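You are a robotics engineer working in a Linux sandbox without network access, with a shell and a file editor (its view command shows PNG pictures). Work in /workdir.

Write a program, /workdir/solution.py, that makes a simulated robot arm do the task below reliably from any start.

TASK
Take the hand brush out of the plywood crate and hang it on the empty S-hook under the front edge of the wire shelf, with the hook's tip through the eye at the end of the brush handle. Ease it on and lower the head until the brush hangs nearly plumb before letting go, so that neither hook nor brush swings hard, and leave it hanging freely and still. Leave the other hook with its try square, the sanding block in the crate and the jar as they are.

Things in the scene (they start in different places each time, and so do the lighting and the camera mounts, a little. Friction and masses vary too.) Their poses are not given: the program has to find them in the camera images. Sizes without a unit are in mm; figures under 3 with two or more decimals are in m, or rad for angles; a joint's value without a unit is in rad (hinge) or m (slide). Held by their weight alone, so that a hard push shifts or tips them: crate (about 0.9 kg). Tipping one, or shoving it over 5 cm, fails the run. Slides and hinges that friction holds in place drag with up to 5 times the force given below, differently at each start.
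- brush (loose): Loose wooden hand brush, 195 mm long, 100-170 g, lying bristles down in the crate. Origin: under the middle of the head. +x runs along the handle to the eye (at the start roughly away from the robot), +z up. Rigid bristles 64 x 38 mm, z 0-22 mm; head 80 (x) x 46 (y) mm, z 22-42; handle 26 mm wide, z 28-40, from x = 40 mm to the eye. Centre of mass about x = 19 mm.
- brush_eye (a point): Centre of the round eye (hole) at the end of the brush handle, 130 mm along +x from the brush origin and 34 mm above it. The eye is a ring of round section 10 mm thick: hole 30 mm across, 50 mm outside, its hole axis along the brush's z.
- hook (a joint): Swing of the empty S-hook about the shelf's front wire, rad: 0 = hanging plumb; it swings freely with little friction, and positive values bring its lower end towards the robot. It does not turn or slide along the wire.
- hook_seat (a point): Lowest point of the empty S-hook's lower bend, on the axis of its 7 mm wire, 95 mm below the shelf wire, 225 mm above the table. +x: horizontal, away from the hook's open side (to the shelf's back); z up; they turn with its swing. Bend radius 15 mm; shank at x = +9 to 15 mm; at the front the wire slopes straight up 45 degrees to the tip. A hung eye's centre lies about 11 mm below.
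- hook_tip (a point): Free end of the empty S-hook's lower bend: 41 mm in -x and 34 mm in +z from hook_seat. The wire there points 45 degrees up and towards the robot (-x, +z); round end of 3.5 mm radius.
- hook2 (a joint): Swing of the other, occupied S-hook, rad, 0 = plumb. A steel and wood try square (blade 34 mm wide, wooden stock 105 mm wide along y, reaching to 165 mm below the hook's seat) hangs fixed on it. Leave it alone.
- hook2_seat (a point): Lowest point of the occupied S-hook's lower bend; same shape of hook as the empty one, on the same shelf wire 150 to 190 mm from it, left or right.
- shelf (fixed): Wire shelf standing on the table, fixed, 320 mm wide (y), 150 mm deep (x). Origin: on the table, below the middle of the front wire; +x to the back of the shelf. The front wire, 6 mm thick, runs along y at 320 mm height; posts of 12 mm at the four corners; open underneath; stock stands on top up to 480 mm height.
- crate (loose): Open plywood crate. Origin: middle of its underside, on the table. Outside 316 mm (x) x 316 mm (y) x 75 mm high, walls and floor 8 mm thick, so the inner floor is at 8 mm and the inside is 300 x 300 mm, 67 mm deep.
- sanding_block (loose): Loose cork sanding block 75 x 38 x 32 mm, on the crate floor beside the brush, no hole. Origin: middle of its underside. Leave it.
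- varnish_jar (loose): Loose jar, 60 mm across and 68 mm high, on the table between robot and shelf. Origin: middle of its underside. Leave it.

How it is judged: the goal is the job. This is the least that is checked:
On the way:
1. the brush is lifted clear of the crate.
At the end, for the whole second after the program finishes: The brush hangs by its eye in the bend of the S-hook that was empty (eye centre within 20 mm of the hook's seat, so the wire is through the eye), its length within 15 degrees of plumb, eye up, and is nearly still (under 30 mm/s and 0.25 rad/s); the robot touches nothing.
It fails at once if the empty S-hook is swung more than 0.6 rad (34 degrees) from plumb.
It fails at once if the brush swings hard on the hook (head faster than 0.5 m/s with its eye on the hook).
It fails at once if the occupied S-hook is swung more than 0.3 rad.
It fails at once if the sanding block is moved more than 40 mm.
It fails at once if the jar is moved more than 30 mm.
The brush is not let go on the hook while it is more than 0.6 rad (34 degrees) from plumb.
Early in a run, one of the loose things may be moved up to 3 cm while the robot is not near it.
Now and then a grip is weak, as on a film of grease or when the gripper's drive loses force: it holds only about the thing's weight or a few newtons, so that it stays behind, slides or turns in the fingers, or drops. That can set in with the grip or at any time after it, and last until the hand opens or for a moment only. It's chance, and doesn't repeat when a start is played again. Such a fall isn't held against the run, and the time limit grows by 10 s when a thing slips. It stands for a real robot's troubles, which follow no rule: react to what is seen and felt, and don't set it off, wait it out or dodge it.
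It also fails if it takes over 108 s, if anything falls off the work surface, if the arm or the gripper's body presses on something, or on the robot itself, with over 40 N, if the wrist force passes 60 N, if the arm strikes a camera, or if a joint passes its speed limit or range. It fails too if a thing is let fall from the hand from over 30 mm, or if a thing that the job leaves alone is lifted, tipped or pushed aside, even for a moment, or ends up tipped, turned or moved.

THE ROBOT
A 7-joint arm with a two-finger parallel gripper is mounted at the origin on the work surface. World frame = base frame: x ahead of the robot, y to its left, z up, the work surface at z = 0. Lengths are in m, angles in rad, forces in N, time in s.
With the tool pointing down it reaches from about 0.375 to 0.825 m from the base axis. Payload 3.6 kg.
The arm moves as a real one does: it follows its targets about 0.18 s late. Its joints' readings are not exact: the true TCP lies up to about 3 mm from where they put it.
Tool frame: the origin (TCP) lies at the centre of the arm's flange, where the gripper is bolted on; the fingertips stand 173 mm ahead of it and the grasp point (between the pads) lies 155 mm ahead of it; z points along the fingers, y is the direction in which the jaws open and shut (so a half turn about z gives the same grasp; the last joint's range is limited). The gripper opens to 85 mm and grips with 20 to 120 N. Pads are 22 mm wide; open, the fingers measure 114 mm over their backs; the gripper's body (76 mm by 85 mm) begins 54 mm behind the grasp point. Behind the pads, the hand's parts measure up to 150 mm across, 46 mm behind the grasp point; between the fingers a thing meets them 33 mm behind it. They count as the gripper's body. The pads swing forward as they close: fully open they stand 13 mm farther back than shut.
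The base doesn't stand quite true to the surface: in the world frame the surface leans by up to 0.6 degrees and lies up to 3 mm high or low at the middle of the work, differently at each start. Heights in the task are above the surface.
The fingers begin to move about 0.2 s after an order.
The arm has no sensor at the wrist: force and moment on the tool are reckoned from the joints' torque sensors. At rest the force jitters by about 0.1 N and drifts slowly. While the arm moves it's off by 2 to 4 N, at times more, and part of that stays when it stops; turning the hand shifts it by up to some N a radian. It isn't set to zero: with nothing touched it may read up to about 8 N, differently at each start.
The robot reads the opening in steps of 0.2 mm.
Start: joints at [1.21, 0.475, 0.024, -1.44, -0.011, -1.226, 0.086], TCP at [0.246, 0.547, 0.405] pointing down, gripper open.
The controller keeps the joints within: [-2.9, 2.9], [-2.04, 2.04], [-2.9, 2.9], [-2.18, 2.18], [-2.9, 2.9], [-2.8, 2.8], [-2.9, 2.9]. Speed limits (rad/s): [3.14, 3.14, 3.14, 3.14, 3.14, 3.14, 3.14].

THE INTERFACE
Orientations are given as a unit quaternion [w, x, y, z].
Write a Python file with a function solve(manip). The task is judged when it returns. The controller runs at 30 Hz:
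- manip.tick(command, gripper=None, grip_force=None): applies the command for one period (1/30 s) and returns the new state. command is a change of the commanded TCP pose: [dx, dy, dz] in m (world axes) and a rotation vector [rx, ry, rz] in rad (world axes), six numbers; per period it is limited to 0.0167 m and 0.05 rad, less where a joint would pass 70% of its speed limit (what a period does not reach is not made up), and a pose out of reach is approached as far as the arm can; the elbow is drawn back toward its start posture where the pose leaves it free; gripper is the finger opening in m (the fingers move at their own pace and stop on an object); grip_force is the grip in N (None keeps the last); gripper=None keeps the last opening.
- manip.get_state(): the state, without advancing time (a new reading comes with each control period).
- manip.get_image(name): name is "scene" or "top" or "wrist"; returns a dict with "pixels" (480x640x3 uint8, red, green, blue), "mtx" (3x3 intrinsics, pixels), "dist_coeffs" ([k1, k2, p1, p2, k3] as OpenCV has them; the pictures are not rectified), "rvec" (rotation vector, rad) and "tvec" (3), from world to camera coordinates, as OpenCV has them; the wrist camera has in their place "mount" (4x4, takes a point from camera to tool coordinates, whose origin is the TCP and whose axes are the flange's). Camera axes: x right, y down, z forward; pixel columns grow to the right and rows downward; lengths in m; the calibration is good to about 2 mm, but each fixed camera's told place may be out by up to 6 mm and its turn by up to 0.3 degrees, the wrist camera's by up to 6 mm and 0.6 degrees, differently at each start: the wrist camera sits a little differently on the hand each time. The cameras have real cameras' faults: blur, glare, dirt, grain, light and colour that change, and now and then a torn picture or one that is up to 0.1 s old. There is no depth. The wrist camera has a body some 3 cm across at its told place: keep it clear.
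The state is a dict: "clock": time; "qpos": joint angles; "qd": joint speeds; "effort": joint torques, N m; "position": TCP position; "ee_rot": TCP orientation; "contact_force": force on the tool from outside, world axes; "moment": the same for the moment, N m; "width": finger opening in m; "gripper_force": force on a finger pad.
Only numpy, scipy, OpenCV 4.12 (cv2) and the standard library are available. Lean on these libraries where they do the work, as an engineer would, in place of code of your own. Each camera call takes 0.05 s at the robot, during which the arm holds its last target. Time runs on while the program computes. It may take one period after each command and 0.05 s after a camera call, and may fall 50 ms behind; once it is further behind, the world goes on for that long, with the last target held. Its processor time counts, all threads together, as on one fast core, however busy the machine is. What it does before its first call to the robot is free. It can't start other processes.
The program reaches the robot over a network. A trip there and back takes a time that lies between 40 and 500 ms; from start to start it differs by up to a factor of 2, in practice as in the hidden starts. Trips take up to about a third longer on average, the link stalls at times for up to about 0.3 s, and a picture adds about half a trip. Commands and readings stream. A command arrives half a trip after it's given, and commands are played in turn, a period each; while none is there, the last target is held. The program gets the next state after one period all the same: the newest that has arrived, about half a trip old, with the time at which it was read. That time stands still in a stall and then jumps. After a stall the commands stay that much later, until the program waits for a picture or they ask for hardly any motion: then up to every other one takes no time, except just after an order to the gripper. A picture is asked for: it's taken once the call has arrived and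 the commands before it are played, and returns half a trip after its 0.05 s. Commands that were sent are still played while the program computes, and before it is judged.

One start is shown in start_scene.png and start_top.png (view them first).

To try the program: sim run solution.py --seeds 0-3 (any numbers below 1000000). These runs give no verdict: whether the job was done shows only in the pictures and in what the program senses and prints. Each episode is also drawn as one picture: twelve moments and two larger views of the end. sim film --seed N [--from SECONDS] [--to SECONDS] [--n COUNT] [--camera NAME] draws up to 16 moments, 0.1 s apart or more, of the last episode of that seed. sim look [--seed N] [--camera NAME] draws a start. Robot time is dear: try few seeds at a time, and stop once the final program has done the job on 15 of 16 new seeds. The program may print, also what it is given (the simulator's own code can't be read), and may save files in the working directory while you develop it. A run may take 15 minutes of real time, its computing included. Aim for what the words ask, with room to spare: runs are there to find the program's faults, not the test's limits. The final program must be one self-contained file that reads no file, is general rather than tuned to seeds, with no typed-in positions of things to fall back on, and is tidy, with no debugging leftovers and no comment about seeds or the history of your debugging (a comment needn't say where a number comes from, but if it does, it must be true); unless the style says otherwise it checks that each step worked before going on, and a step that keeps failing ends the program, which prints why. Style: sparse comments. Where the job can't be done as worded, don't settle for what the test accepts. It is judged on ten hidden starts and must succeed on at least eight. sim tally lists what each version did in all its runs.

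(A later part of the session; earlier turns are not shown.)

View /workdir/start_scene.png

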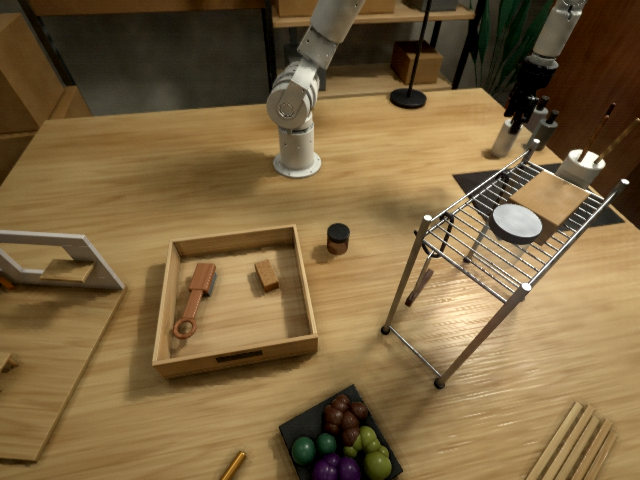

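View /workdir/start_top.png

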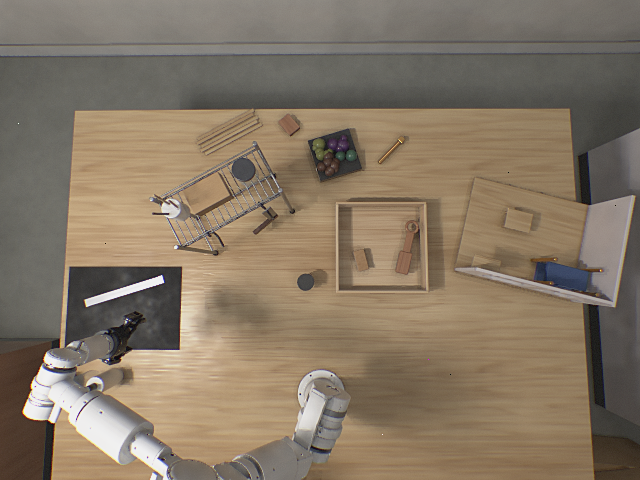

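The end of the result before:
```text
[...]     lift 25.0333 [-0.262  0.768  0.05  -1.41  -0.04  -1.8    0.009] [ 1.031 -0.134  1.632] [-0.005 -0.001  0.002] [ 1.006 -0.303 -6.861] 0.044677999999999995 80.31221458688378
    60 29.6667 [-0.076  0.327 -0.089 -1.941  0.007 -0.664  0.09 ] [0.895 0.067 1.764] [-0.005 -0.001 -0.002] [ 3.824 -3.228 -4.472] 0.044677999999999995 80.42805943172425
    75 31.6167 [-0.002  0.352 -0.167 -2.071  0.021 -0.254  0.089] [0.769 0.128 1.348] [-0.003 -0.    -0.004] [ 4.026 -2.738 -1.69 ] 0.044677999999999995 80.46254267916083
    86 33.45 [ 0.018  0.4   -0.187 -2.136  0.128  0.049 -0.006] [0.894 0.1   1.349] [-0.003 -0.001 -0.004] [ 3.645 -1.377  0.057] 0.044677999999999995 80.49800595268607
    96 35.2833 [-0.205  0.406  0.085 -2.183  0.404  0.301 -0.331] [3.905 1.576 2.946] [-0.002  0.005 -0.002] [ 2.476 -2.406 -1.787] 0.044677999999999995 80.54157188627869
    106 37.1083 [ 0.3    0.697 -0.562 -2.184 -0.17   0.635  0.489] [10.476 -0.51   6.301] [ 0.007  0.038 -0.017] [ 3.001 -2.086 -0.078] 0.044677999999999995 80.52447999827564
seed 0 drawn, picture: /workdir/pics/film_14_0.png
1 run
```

```bash
cd /workdir/dev; cat >> u.py <<'E'
def rec(n): return pickle.load(open(f'/workdir/data/{n}.pkl','rb'))
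np.set_printoptions(precision=3,suppress=True,linewidth=200)
E
python3 -c "
from u import *
d=rec('p2_0');I=[i[1]['pixels'] for i in d['im']]
tile(I[3:15],3,'a.png');tile(I[15:],3,'b.png')"
```

View /workdir/pics/a.png

View /workdir/pics/b.png

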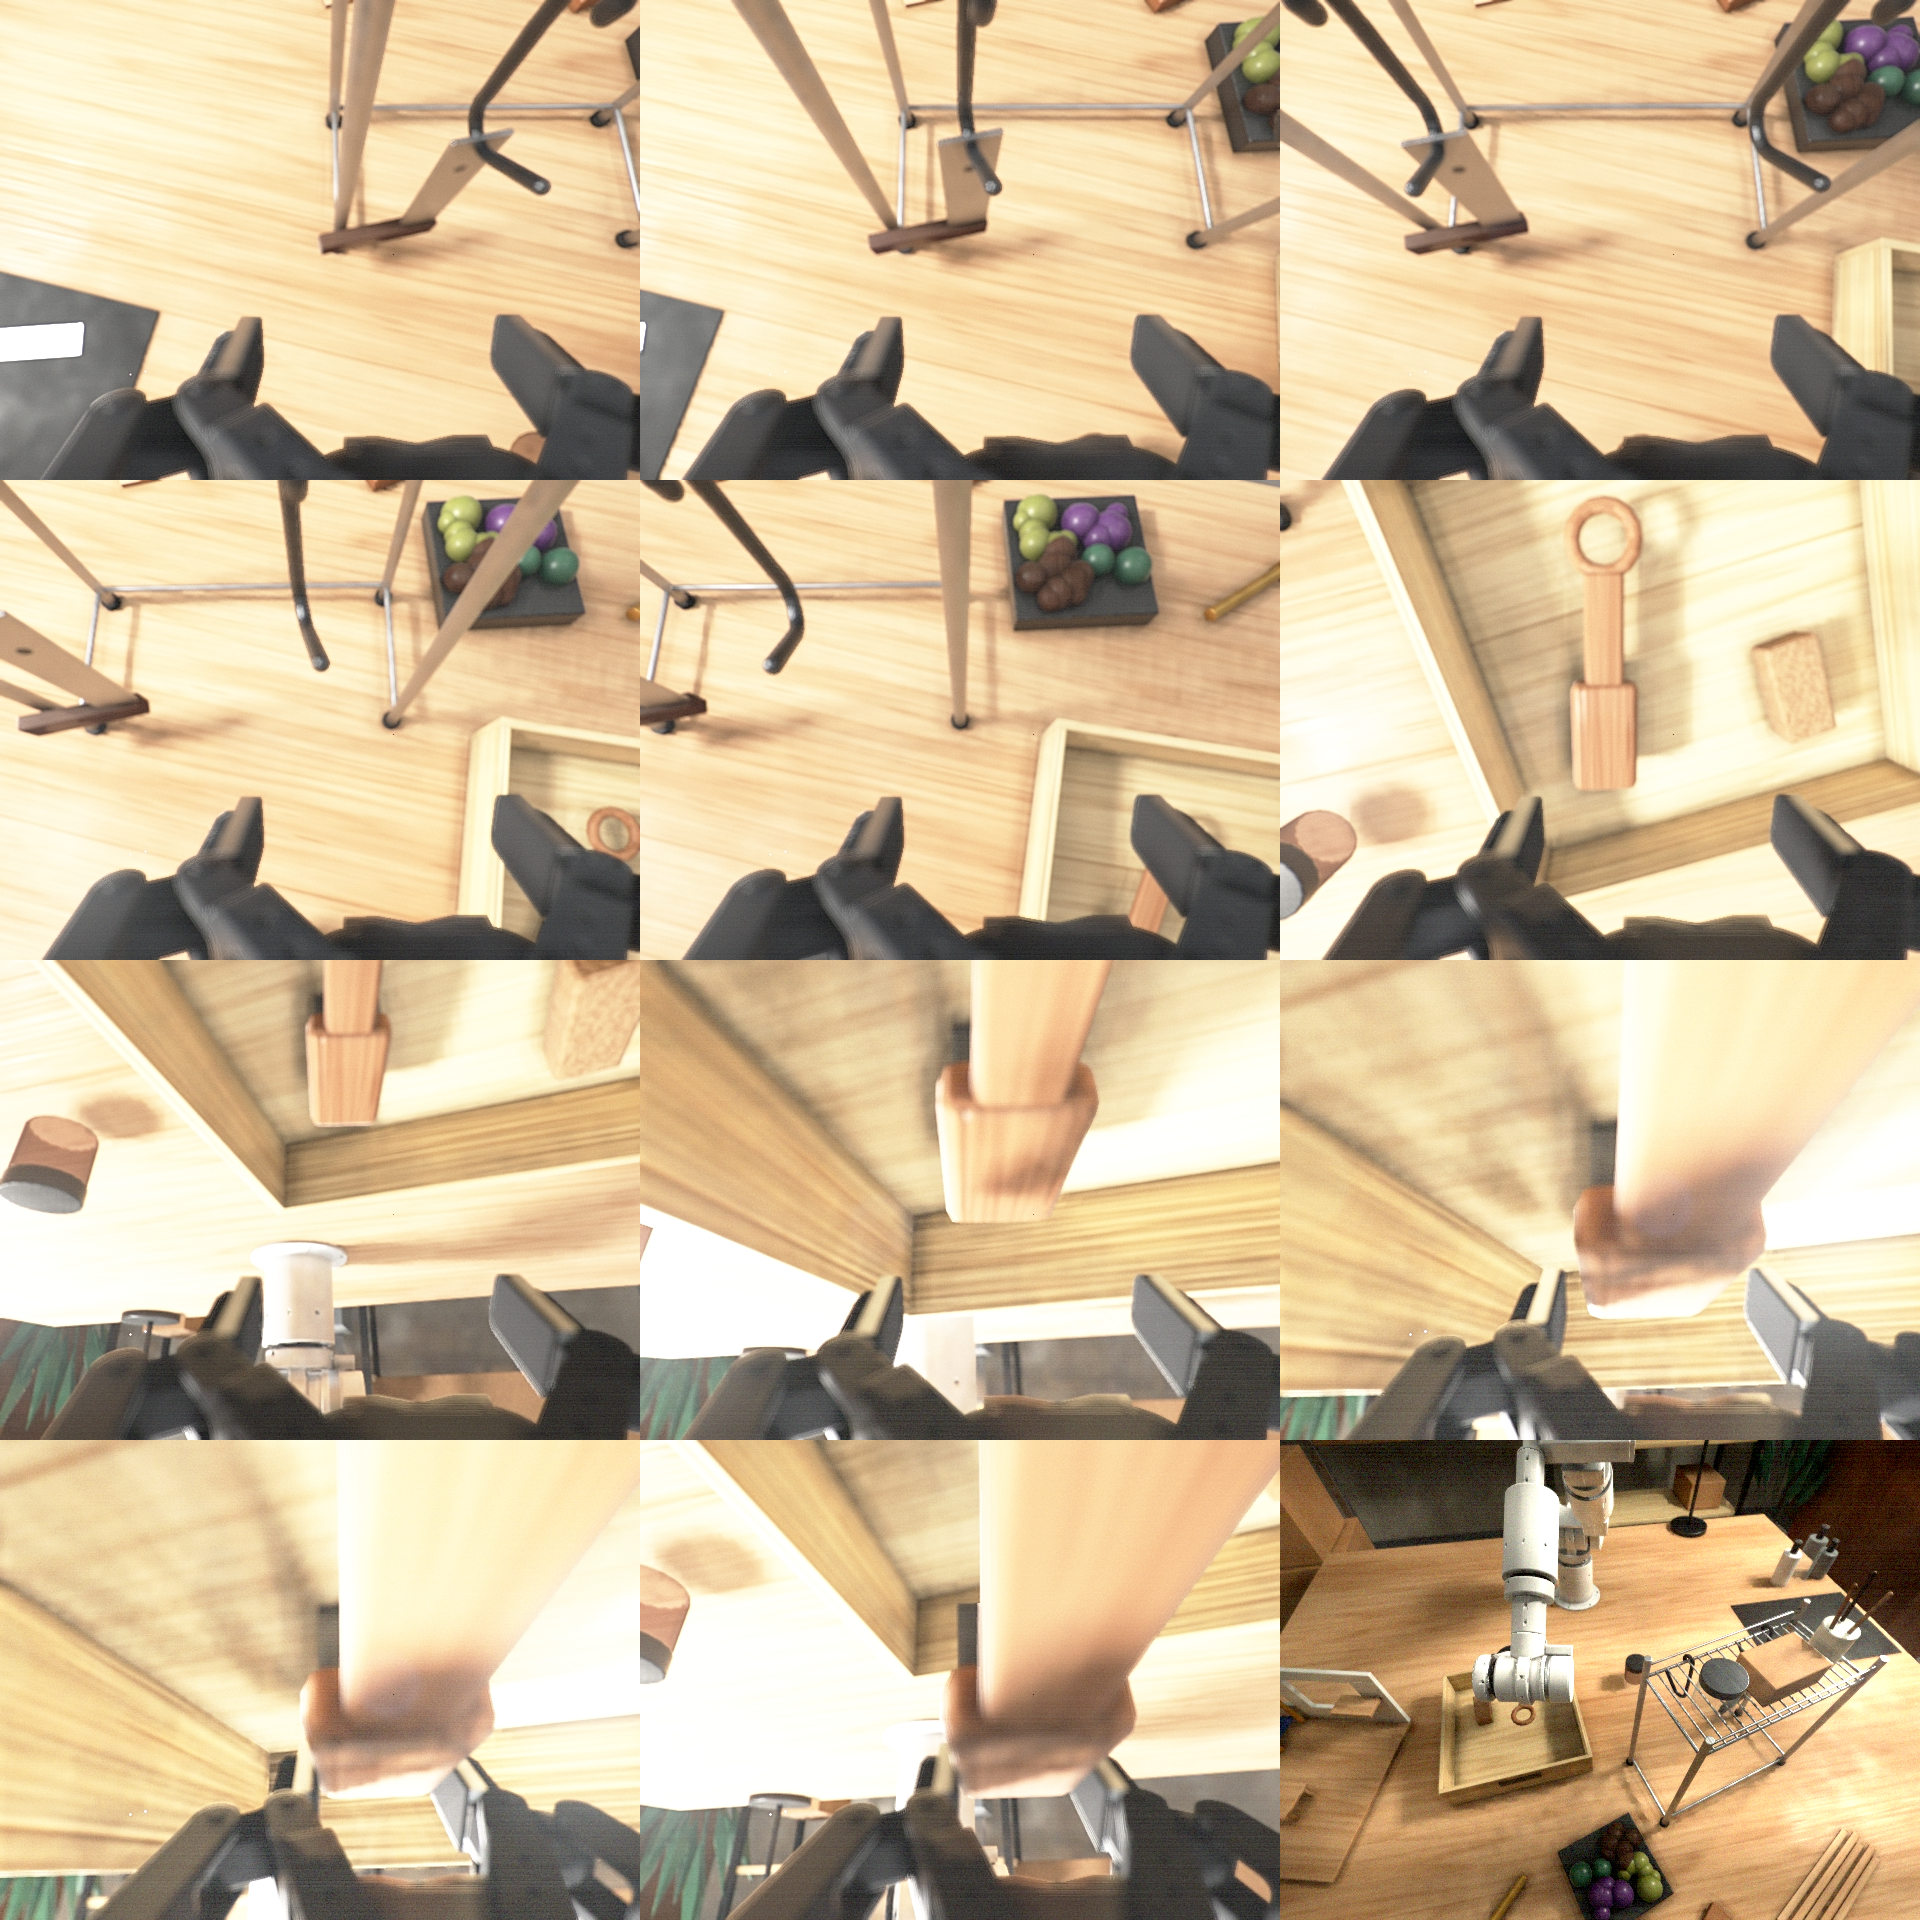

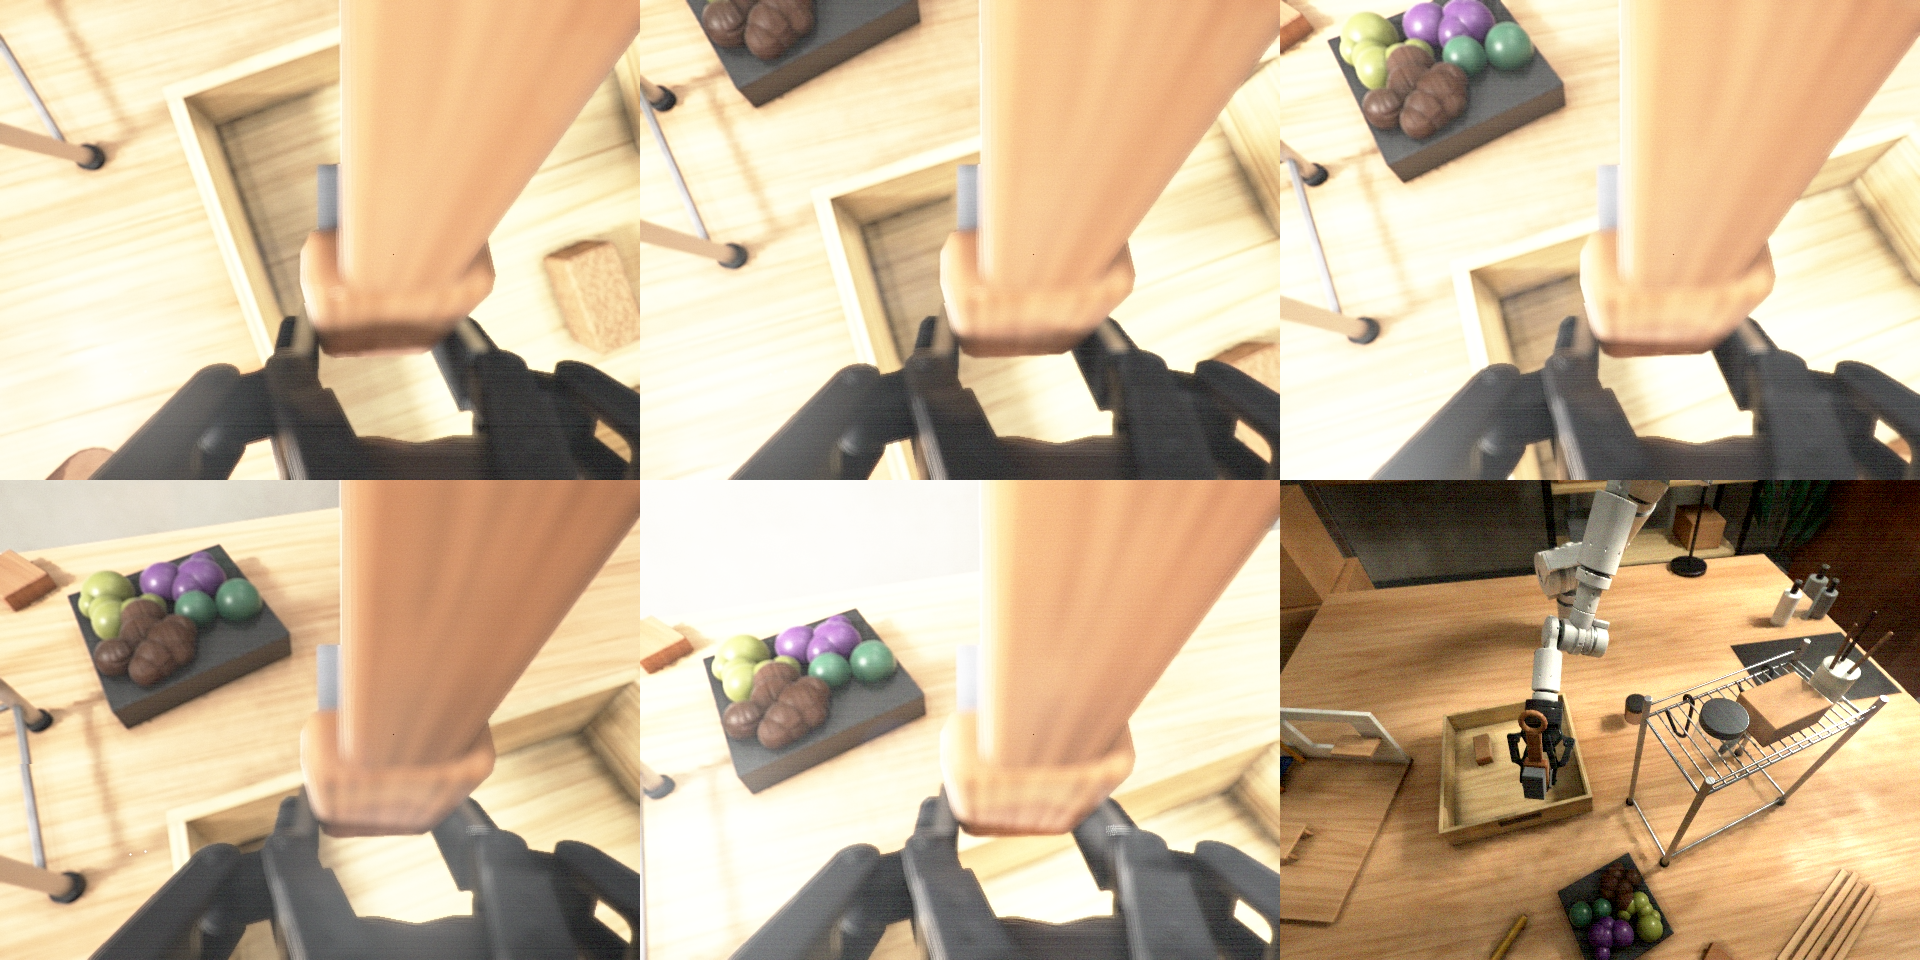

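```bash
cd /workdir/dev; cat > kin.py <<'E'
from base import *
from u import rec,load,tile
AX=np.array([[0,0,1],[0,1,0],[0,0,1],[0,-1,0],[0,0,1],[0,-1,0],[0,0,1.]])
LK=np.array([[0,.0709,.2478],[0,0,.4887],[0,-.0607,0],[0,0,.396],[0,-.0558,0],[0,0,.1431],[0,0,0]])
Q0=np.array([1.21, 0.475, 0.024, -1.44, -0.011, -1.226, 0.086])
def fk(q):
    T=np.eye(4);O=[];A=[]
    for a,l,x in zip(AX,LK,q):
        O.append(T[:3,3]);A.append(T[:3,:3]@a);T=T@pose(r=a*x)@shift(*l)
    O,A=np.array(O),np.array(A)
    return T@yawed(np.pi),np.vstack([np.cross(A,T[:3,3]-O).T,A.T]),O
def step(q,e,k,W=1):
    T,J,_=fk(q);P=J.T@inv(J@J.T+1e-5*np.eye(6))
    return q+P@e+k*(np.eye(7)-P@J)@(W*(Q0-q))
if __name__=='__main__':
    d=rec('p2_0')
    for W in (1,np.array([0,1,1,1,1,1,0]),np.array([0,0,1,0,0,0,0])):
      for k in (0,.002,.004,.008,.016,.03):
        q=d['st'][0][2]['qpos'];Q=[q]
        for c,g,s in d['st']: q=step(q,c,k,W);Q.append(q)
        print(k,np.array([Q[n][2]-s['qpos'][2] for _,_,s,n in d['im'][3:18]]))
    L=[]
    for i in (14,20):
        n,im,s,_=d['im'][i];v=View(im);T,J,O=fk(s['qpos']);a=cv2.resize(im['pixels'],None,fx=3,fy=3,interpolation=cv2.INTER_CUBIC)
        P=list(O)+[O[5]+J[3:,5]*t for t in (-.11,-.10,.04,.05)]+list(apply(T,[[.0707,-.0158,.0316],[0,0,.155],[0,.075,.109],[0,-.075,.109]]))
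        for u in v.project(P): cv2.circle(a,tuple((u*3+1).astype(int)),3,(0,255,0),-1)
        L.append(a[300:1100,400:1200])
    tile(L,2,'a.png')
    L=[]
    for i in range(12):
        im=load(i)['wrist'];v=View(im,np.eye(4));a=cv2.resize(im['pixels'],None,fx=1.5,fy=1.5)
        for u in v.project([[x,y,z] for x in (-.011,.011) for y in (-.0427,.0427) for z in (.16,.1225)]): cv2.circle(a,tuple((u*1.5+.5).astype(int)),2,(0,255,0),-1)
        L.append(a[400:,280:920])
    tile(L,3,'b.png')
E
python3 kin.py
```

View /workdir/pics/a.png

View /workdir/pics/b.png

```text
0 [-0.045 -0.062 -0.065 -0.079 -0.124 -0.236 -0.337 -0.37  -0.39  -0.406 -0.444 -0.446 -0.459 -0.289  0.028]
0.002 [-0.048 -0.068 -0.072 -0.088 -0.134 -0.241 -0.327 -0.35  -0.36  -0.366 -0.394 -0.395 -0.395 -0.237  0.043]
0.004 [-0.051 -0.074 -0.078 -0.094 -0.142 -0.243 -0.314 -0.331 -0.336 -0.339 -0.364 -0.365 -0.37  -0.218  0.047]
0.008 [-0.057 -0.084 -0.088 -0.104 -0.151 -0.241 -0.29  -0.301 -0.306 -0.311 -0.339 -0.34  -0.361 -0.209  0.049]
0.016 [-0.069 -0.1   -0.101 -0.113 -0.16  -0.229 -0.254 -0.271 -0.285 -0.296 -0.331 -0.333 -0.369 -0.209  0.05 ]
0.03 [-0.085 -0.117 -0.109 -0.119 -0.165 -0.21  -0.225 -0.258 -0.279 -0.294 -0.334 -0.335 -0.377 -0.203  0.048]
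0 [-0.045 -0.062 -0.065 -0.079 -0.124 -0.236 -0.337 -0.37  -0.39  -0.406 -0.444 -0.446 -0.459 -0.289  0.028]
0.002 [-0.038 -0.05  -0.048 -0.058 -0.096 -0.191 -0.264 -0.279 -0.279 -0.273 -0.28  -0.282 -0.246 -0.127  0.053]
0.004 [-0.032 -0.039 -0.033 -0.039 -0.072 -0.151 -0.205 -0.209 -0.199 -0.184 -0.177 -0.178 -0.129 -0.048  0.048]
0.008 [-0.02  -0.019 -0.006 -0.006 -0.031 -0.088 -0.116 -0.111 -0.097 -0.081 -0.07  -0.071 -0.03   0.011  0.04 ]
0.016 [ 0.001  0.016  0.038  0.044  0.027 -0.001 -0.013 -0.013 -0.011 -0.009 -0.007 -0.008  0.005  0.023  0.04 ]
0.03 [ 0.032  0.061  0.09   0.099  0.083  0.081  0.062  0.042  0.024  0.012  0.006  0.005 -0.003  0.008  0.044]
0 [-0.045 -0.062 -0.065 -0.079 -0.124 -0.236 -0.337 -0.37  -0.39  -0.406 -0.444 -0.446 -0.459 -0.289  0.028]
0.002 [-0.029 -0.034 -0.028 -0.039 -0.079 -0.176 -0.264 -0.289 -0.299 -0.304 -0.321 -0.322 -0.292 -0.158  0.052]
0.004 [-0.014 -0.006  0.006 -0.002 -0.039 -0.123 -0.202 -0.223 -0.228 -0.227 -0.232 -0.233 -0.18  -0.077  0.051]
0.008 [ 0.017  0.045  0.068  0.063  0.029 -0.035 -0.108 -0.128 -0.132 -0.129 -0.126 -0.128 -0.059  0.008  0.037]
0.016 [ 0.073  0.136  0.169  0.16   0.122  0.081 -0.003 -0.033 -0.047 -0.053 -0.053 -0.054  0.02   0.063  0.022]
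0.03 [ 0.16   0.253  0.281  0.254  0.201  0.176  0.058  0.012 -0.014 -0.029 -0.033 -0.035  0.053  0.09   0.013]
```

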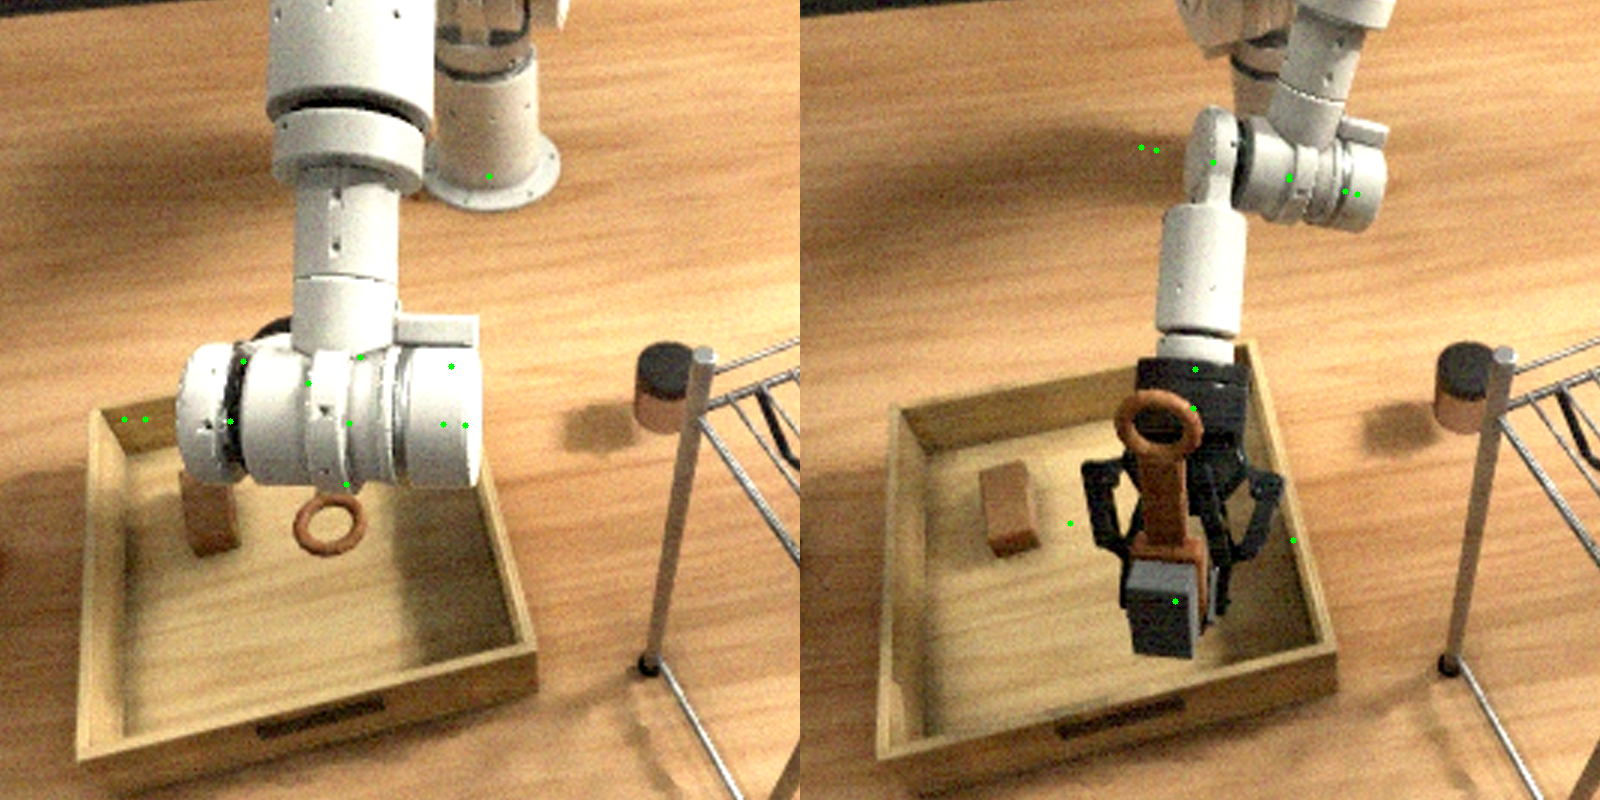

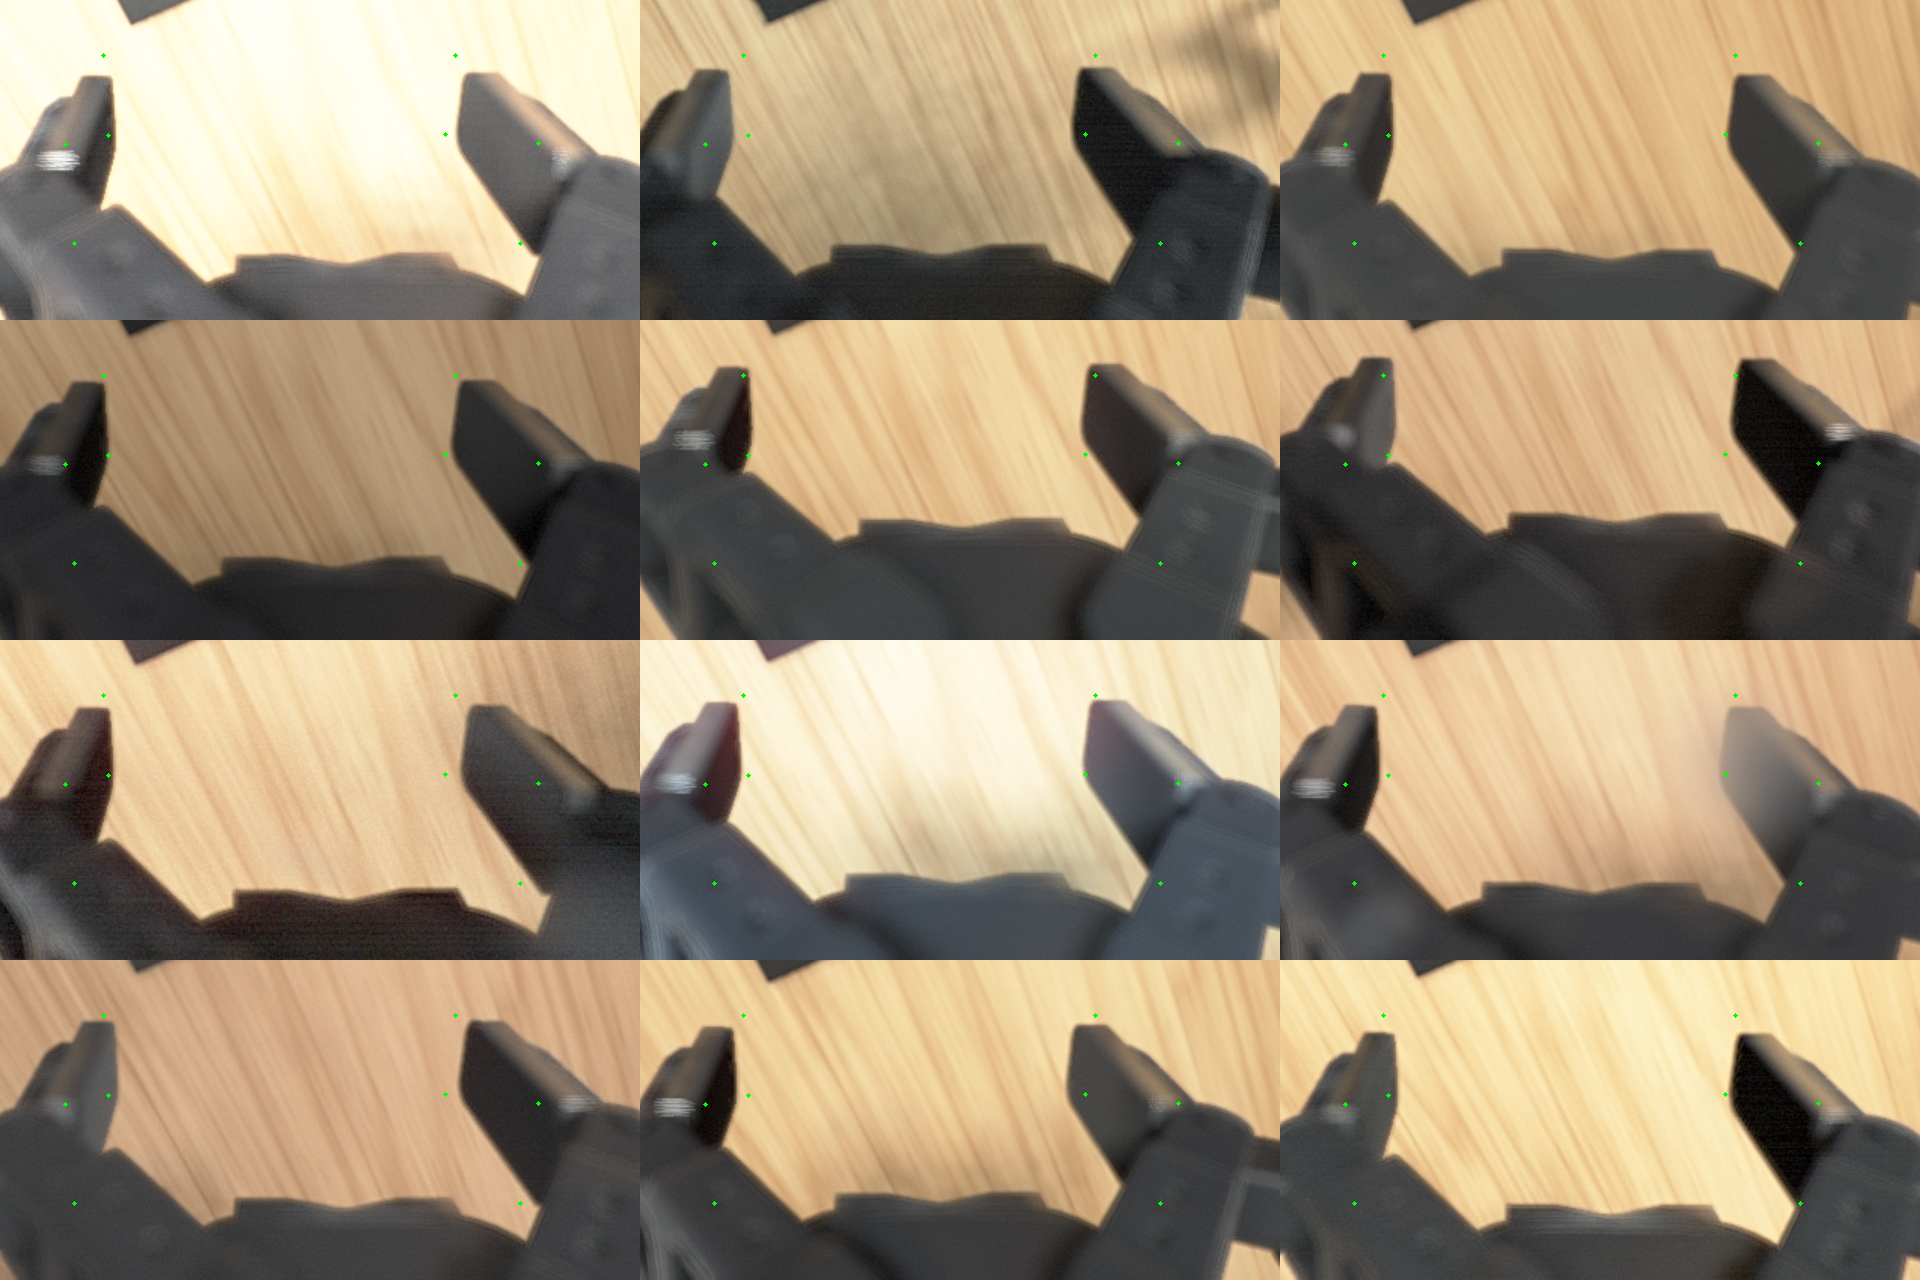

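```bash
cd /workdir/dev; cat > k2.py <<'E'
from kin import *
import itertools
W=np.array([0,1,1,1,1,1,0])
def run(q,T,n):
    A=fk(q)[0];Q=[]
    for s in np.arange(1,n+1)/n:
        t=blend(A,T,s);c=fk(q)[0];q=step(q,np.r_[t[:3,3]-c[:3,3],turn(c,t)],.07,W);Q.append(q)
    return np.array(Q)
for x,y in ((.57,.18),(.6,.22),(.63,.26)):
  for yaw in (.18,.36,.54):
    for hy in (-.09,.09):
      o=[]
      for a,g in ((35,5),(40,-8),(44,-15),(48,-22),(52,-26),(56,-30)):
        G=shift(g/1e3,0,.042)@raised(-np.radians(a))@DOWN@shift(0,0,-.155)
        H=shift(x,y,.214)@yawed(yaw)@shift(0,hy)
        f=lambda dx,dz,p:H@shift(dx,0,dz)@raised(np.radians(p))@shift(-.13,0,-.034)@G
        q=run(np.array([-0.076,0.327,-0.089,-1.941,0.007,-0.664,0.09]),f(-.07,.075,60),30)
        q1=run(q[-1],f(-.04,.045,70),15);q2=run(q1[-1],f(0,0,86),30)
        o.append('%d: %.2f %.2f (%.2f)'%(a,q1[:,3].min(),q2[:,3].min(),q2[-1,2]))
      print(x,y,yaw,hy,' | '.join(o))
E
python3 k2.py
```

```text
0.57 0.18 0.18 -0.09 35: -2.31 -2.36 (0.02) | 40: -2.27 -2.31 (0.03) | 44: -2.23 -2.27 (0.02) | 48: -2.19 -2.22 (0.00) | 52: -2.14 -2.17 (-0.03) | 56: -2.10 -2.12 (-0.06)
0.57 0.18 0.18 0.09 35: -2.23 -2.22 (-0.60) | 40: -2.20 -2.19 (-0.57) | 44: -2.16 -2.16 (-0.54) | 48: -2.12 -2.12 (-0.51) | 52: -2.08 -2.08 (-0.46) | 56: -2.03 -2.04 (-0.40)
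0.57 0.18 0.36 -0.09 35: -2.23 -2.38 (0.64) | 40: -2.20 -2.32 (0.56) | 44: -2.16 -2.27 (0.49) | 48: -2.12 -2.21 (0.40) | 52: -2.08 -2.14 (0.29) | 56: -2.04 -2.08 (0.17)
0.57 0.18 0.36 0.09 35: -2.30 -2.28 (-0.26) | 40: -2.26 -2.25 (-0.25) | 44: -2.22 -2.22 (-0.25) | 48: -2.18 -2.18 (-0.25) | 52: -2.14 -2.14 (-0.24) | 56: -2.09 -2.10 (-0.22)
0.57 0.18 0.54 -0.09 35: -2.12 -2.14 (-0.10) | 40: -2.10 -2.24 (1.03) | 44: -2.07 -2.19 (0.85) | 48: -2.04 -2.13 (0.65) | 52: -2.01 -2.07 (0.46) | 56: -1.97 -2.01 (0.30)
0.57 0.18 0.54 0.09 35: -2.34 -2.41 (0.16) | 40: -2.29 -2.36 (0.17) | 44: -2.25 -2.31 (0.16) | 48: -2.21 -2.26 (0.13) | 52: -2.17 -2.21 (0.09) | 56: -2.12 -2.15 (0.03)
0.6 0.22 0.18 -0.09 35: -2.21 -2.24 (-0.09) | 40: -2.18 -2.19 (-0.10) | 44: -2.14 -2.15 (-0.11) | 48: -2.10 -2.11 (-0.12) | 52: -2.05 -2.07 (-0.13) | 56: -2.01 -2.02 (-0.13)
0.6 0.22 0.18 0.09 35: -2.11 -2.10 (-0.65) | 40: -2.07 -2.07 (-0.61) | 44: -2.04 -2.04 (-0.57) | 48: -2.00 -2.00 (-0.52) | 52: -1.96 -1.96 (-0.46) | 56: -1.91 -1.92 (-0.38)
0.6 0.22 0.36 -0.09 35: -2.17 -2.27 (0.39) | 40: -2.13 -2.21 (0.35) | 44: -2.09 -2.16 (0.31) | 48: -2.05 -2.10 (0.24) | 52: -2.00 -2.04 (0.15) | 56: -1.96 -1.99 (0.08)
0.6 0.22 0.36 0.09 35: -2.18 -2.17 (-0.32) | 40: -2.14 -2.14 (-0.32) | 44: -2.11 -2.11 (-0.31) | 48: -2.07 -2.07 (-0.30) | 52: -2.02 -2.02 (-0.28) | 56: -1.97 -1.98 (-0.24)
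0.6 0.22 0.54 -0.09 35: -2.07 -2.23 (0.95) | 40: -2.04 -2.16 (0.80) | 44: -2.01 -2.10 (0.66) | 48: -1.97 -2.04 (0.50) | 52: -1.93 -1.98 (0.35) | 56: -1.89 -1.93 (0.23)
0.6 0.22 0.54 0.09 35: -2.23 -2.28 (0.08) | 40: -2.19 -2.23 (0.08) | 44: -2.15 -2.18 (0.06) | 48: -2.11 -2.14 (0.03) | 52: -2.06 -2.08 (-0.00) | 56: -2.02 -2.03 (-0.03)
0.63 0.26 0.18 -0.09 35: -2.11 -2.12 (-0.20) | 40: -2.08 -2.08 (-0.20) | 44: -2.04 -2.04 (-0.21) | 48: -2.00 -2.01 (-0.21) | 52: -1.96 -1.96 (-0.20) | 56: -1.91 -1.92 (-0.18)
0.63 0.26 0.18 0.09 35: -1.98 -1.97 (-0.69) | 40: -1.95 -1.95 (-0.64) | 44: -1.91 -1.91 (-0.59) | 48: -1.88 -1.88 (-0.52) | 52: -1.83 -1.83 (-0.44) | 56: -1.78 -1.79 (-0.36)
0.63 0.26 0.36 -0.09 35: -2.09 -2.15 (0.24) | 40: -2.04 -2.09 (0.21) | 44: -2.00 -2.04 (0.16) | 48: -1.96 -1.99 (0.11) | 52: -1.91 -1.93 (0.05) | 56: -1.86 -1.88 (0.01)
0.63 0.26 0.36 0.09 35: -2.06 -2.05 (-0.38) | 40: -2.02 -2.02 (-0.37) | 44: -1.99 -1.99 (-0.36) | 48: -1.95 -1.95 (-0.33) | 52: -1.90 -1.90 (-0.30) | 56: -1.85 -1.86 (-0.25)
0.63 0.26 0.54 -0.09 35: -2.01 -2.13 (0.73) | 40: -1.97 -2.06 (0.62) | 44: -1.93 -2.00 (0.50) | 48: -1.89 -1.94 (0.37) | 52: -1.84 -1.88 (0.25) | 56: -1.80 -1.83 (0.17)
0.63 0.26 0.54 0.09 35: -2.12 -2.14 (0.01) | 40: -2.08 -2.10 (-0.00) | 44: -2.04 -2.05 (-0.02) | 48: -2.00 -2.01 (-0.05) | 52: -1.95 -1.96 (-0.07) | 56: -1.90 -1.91 (-0.07)
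```

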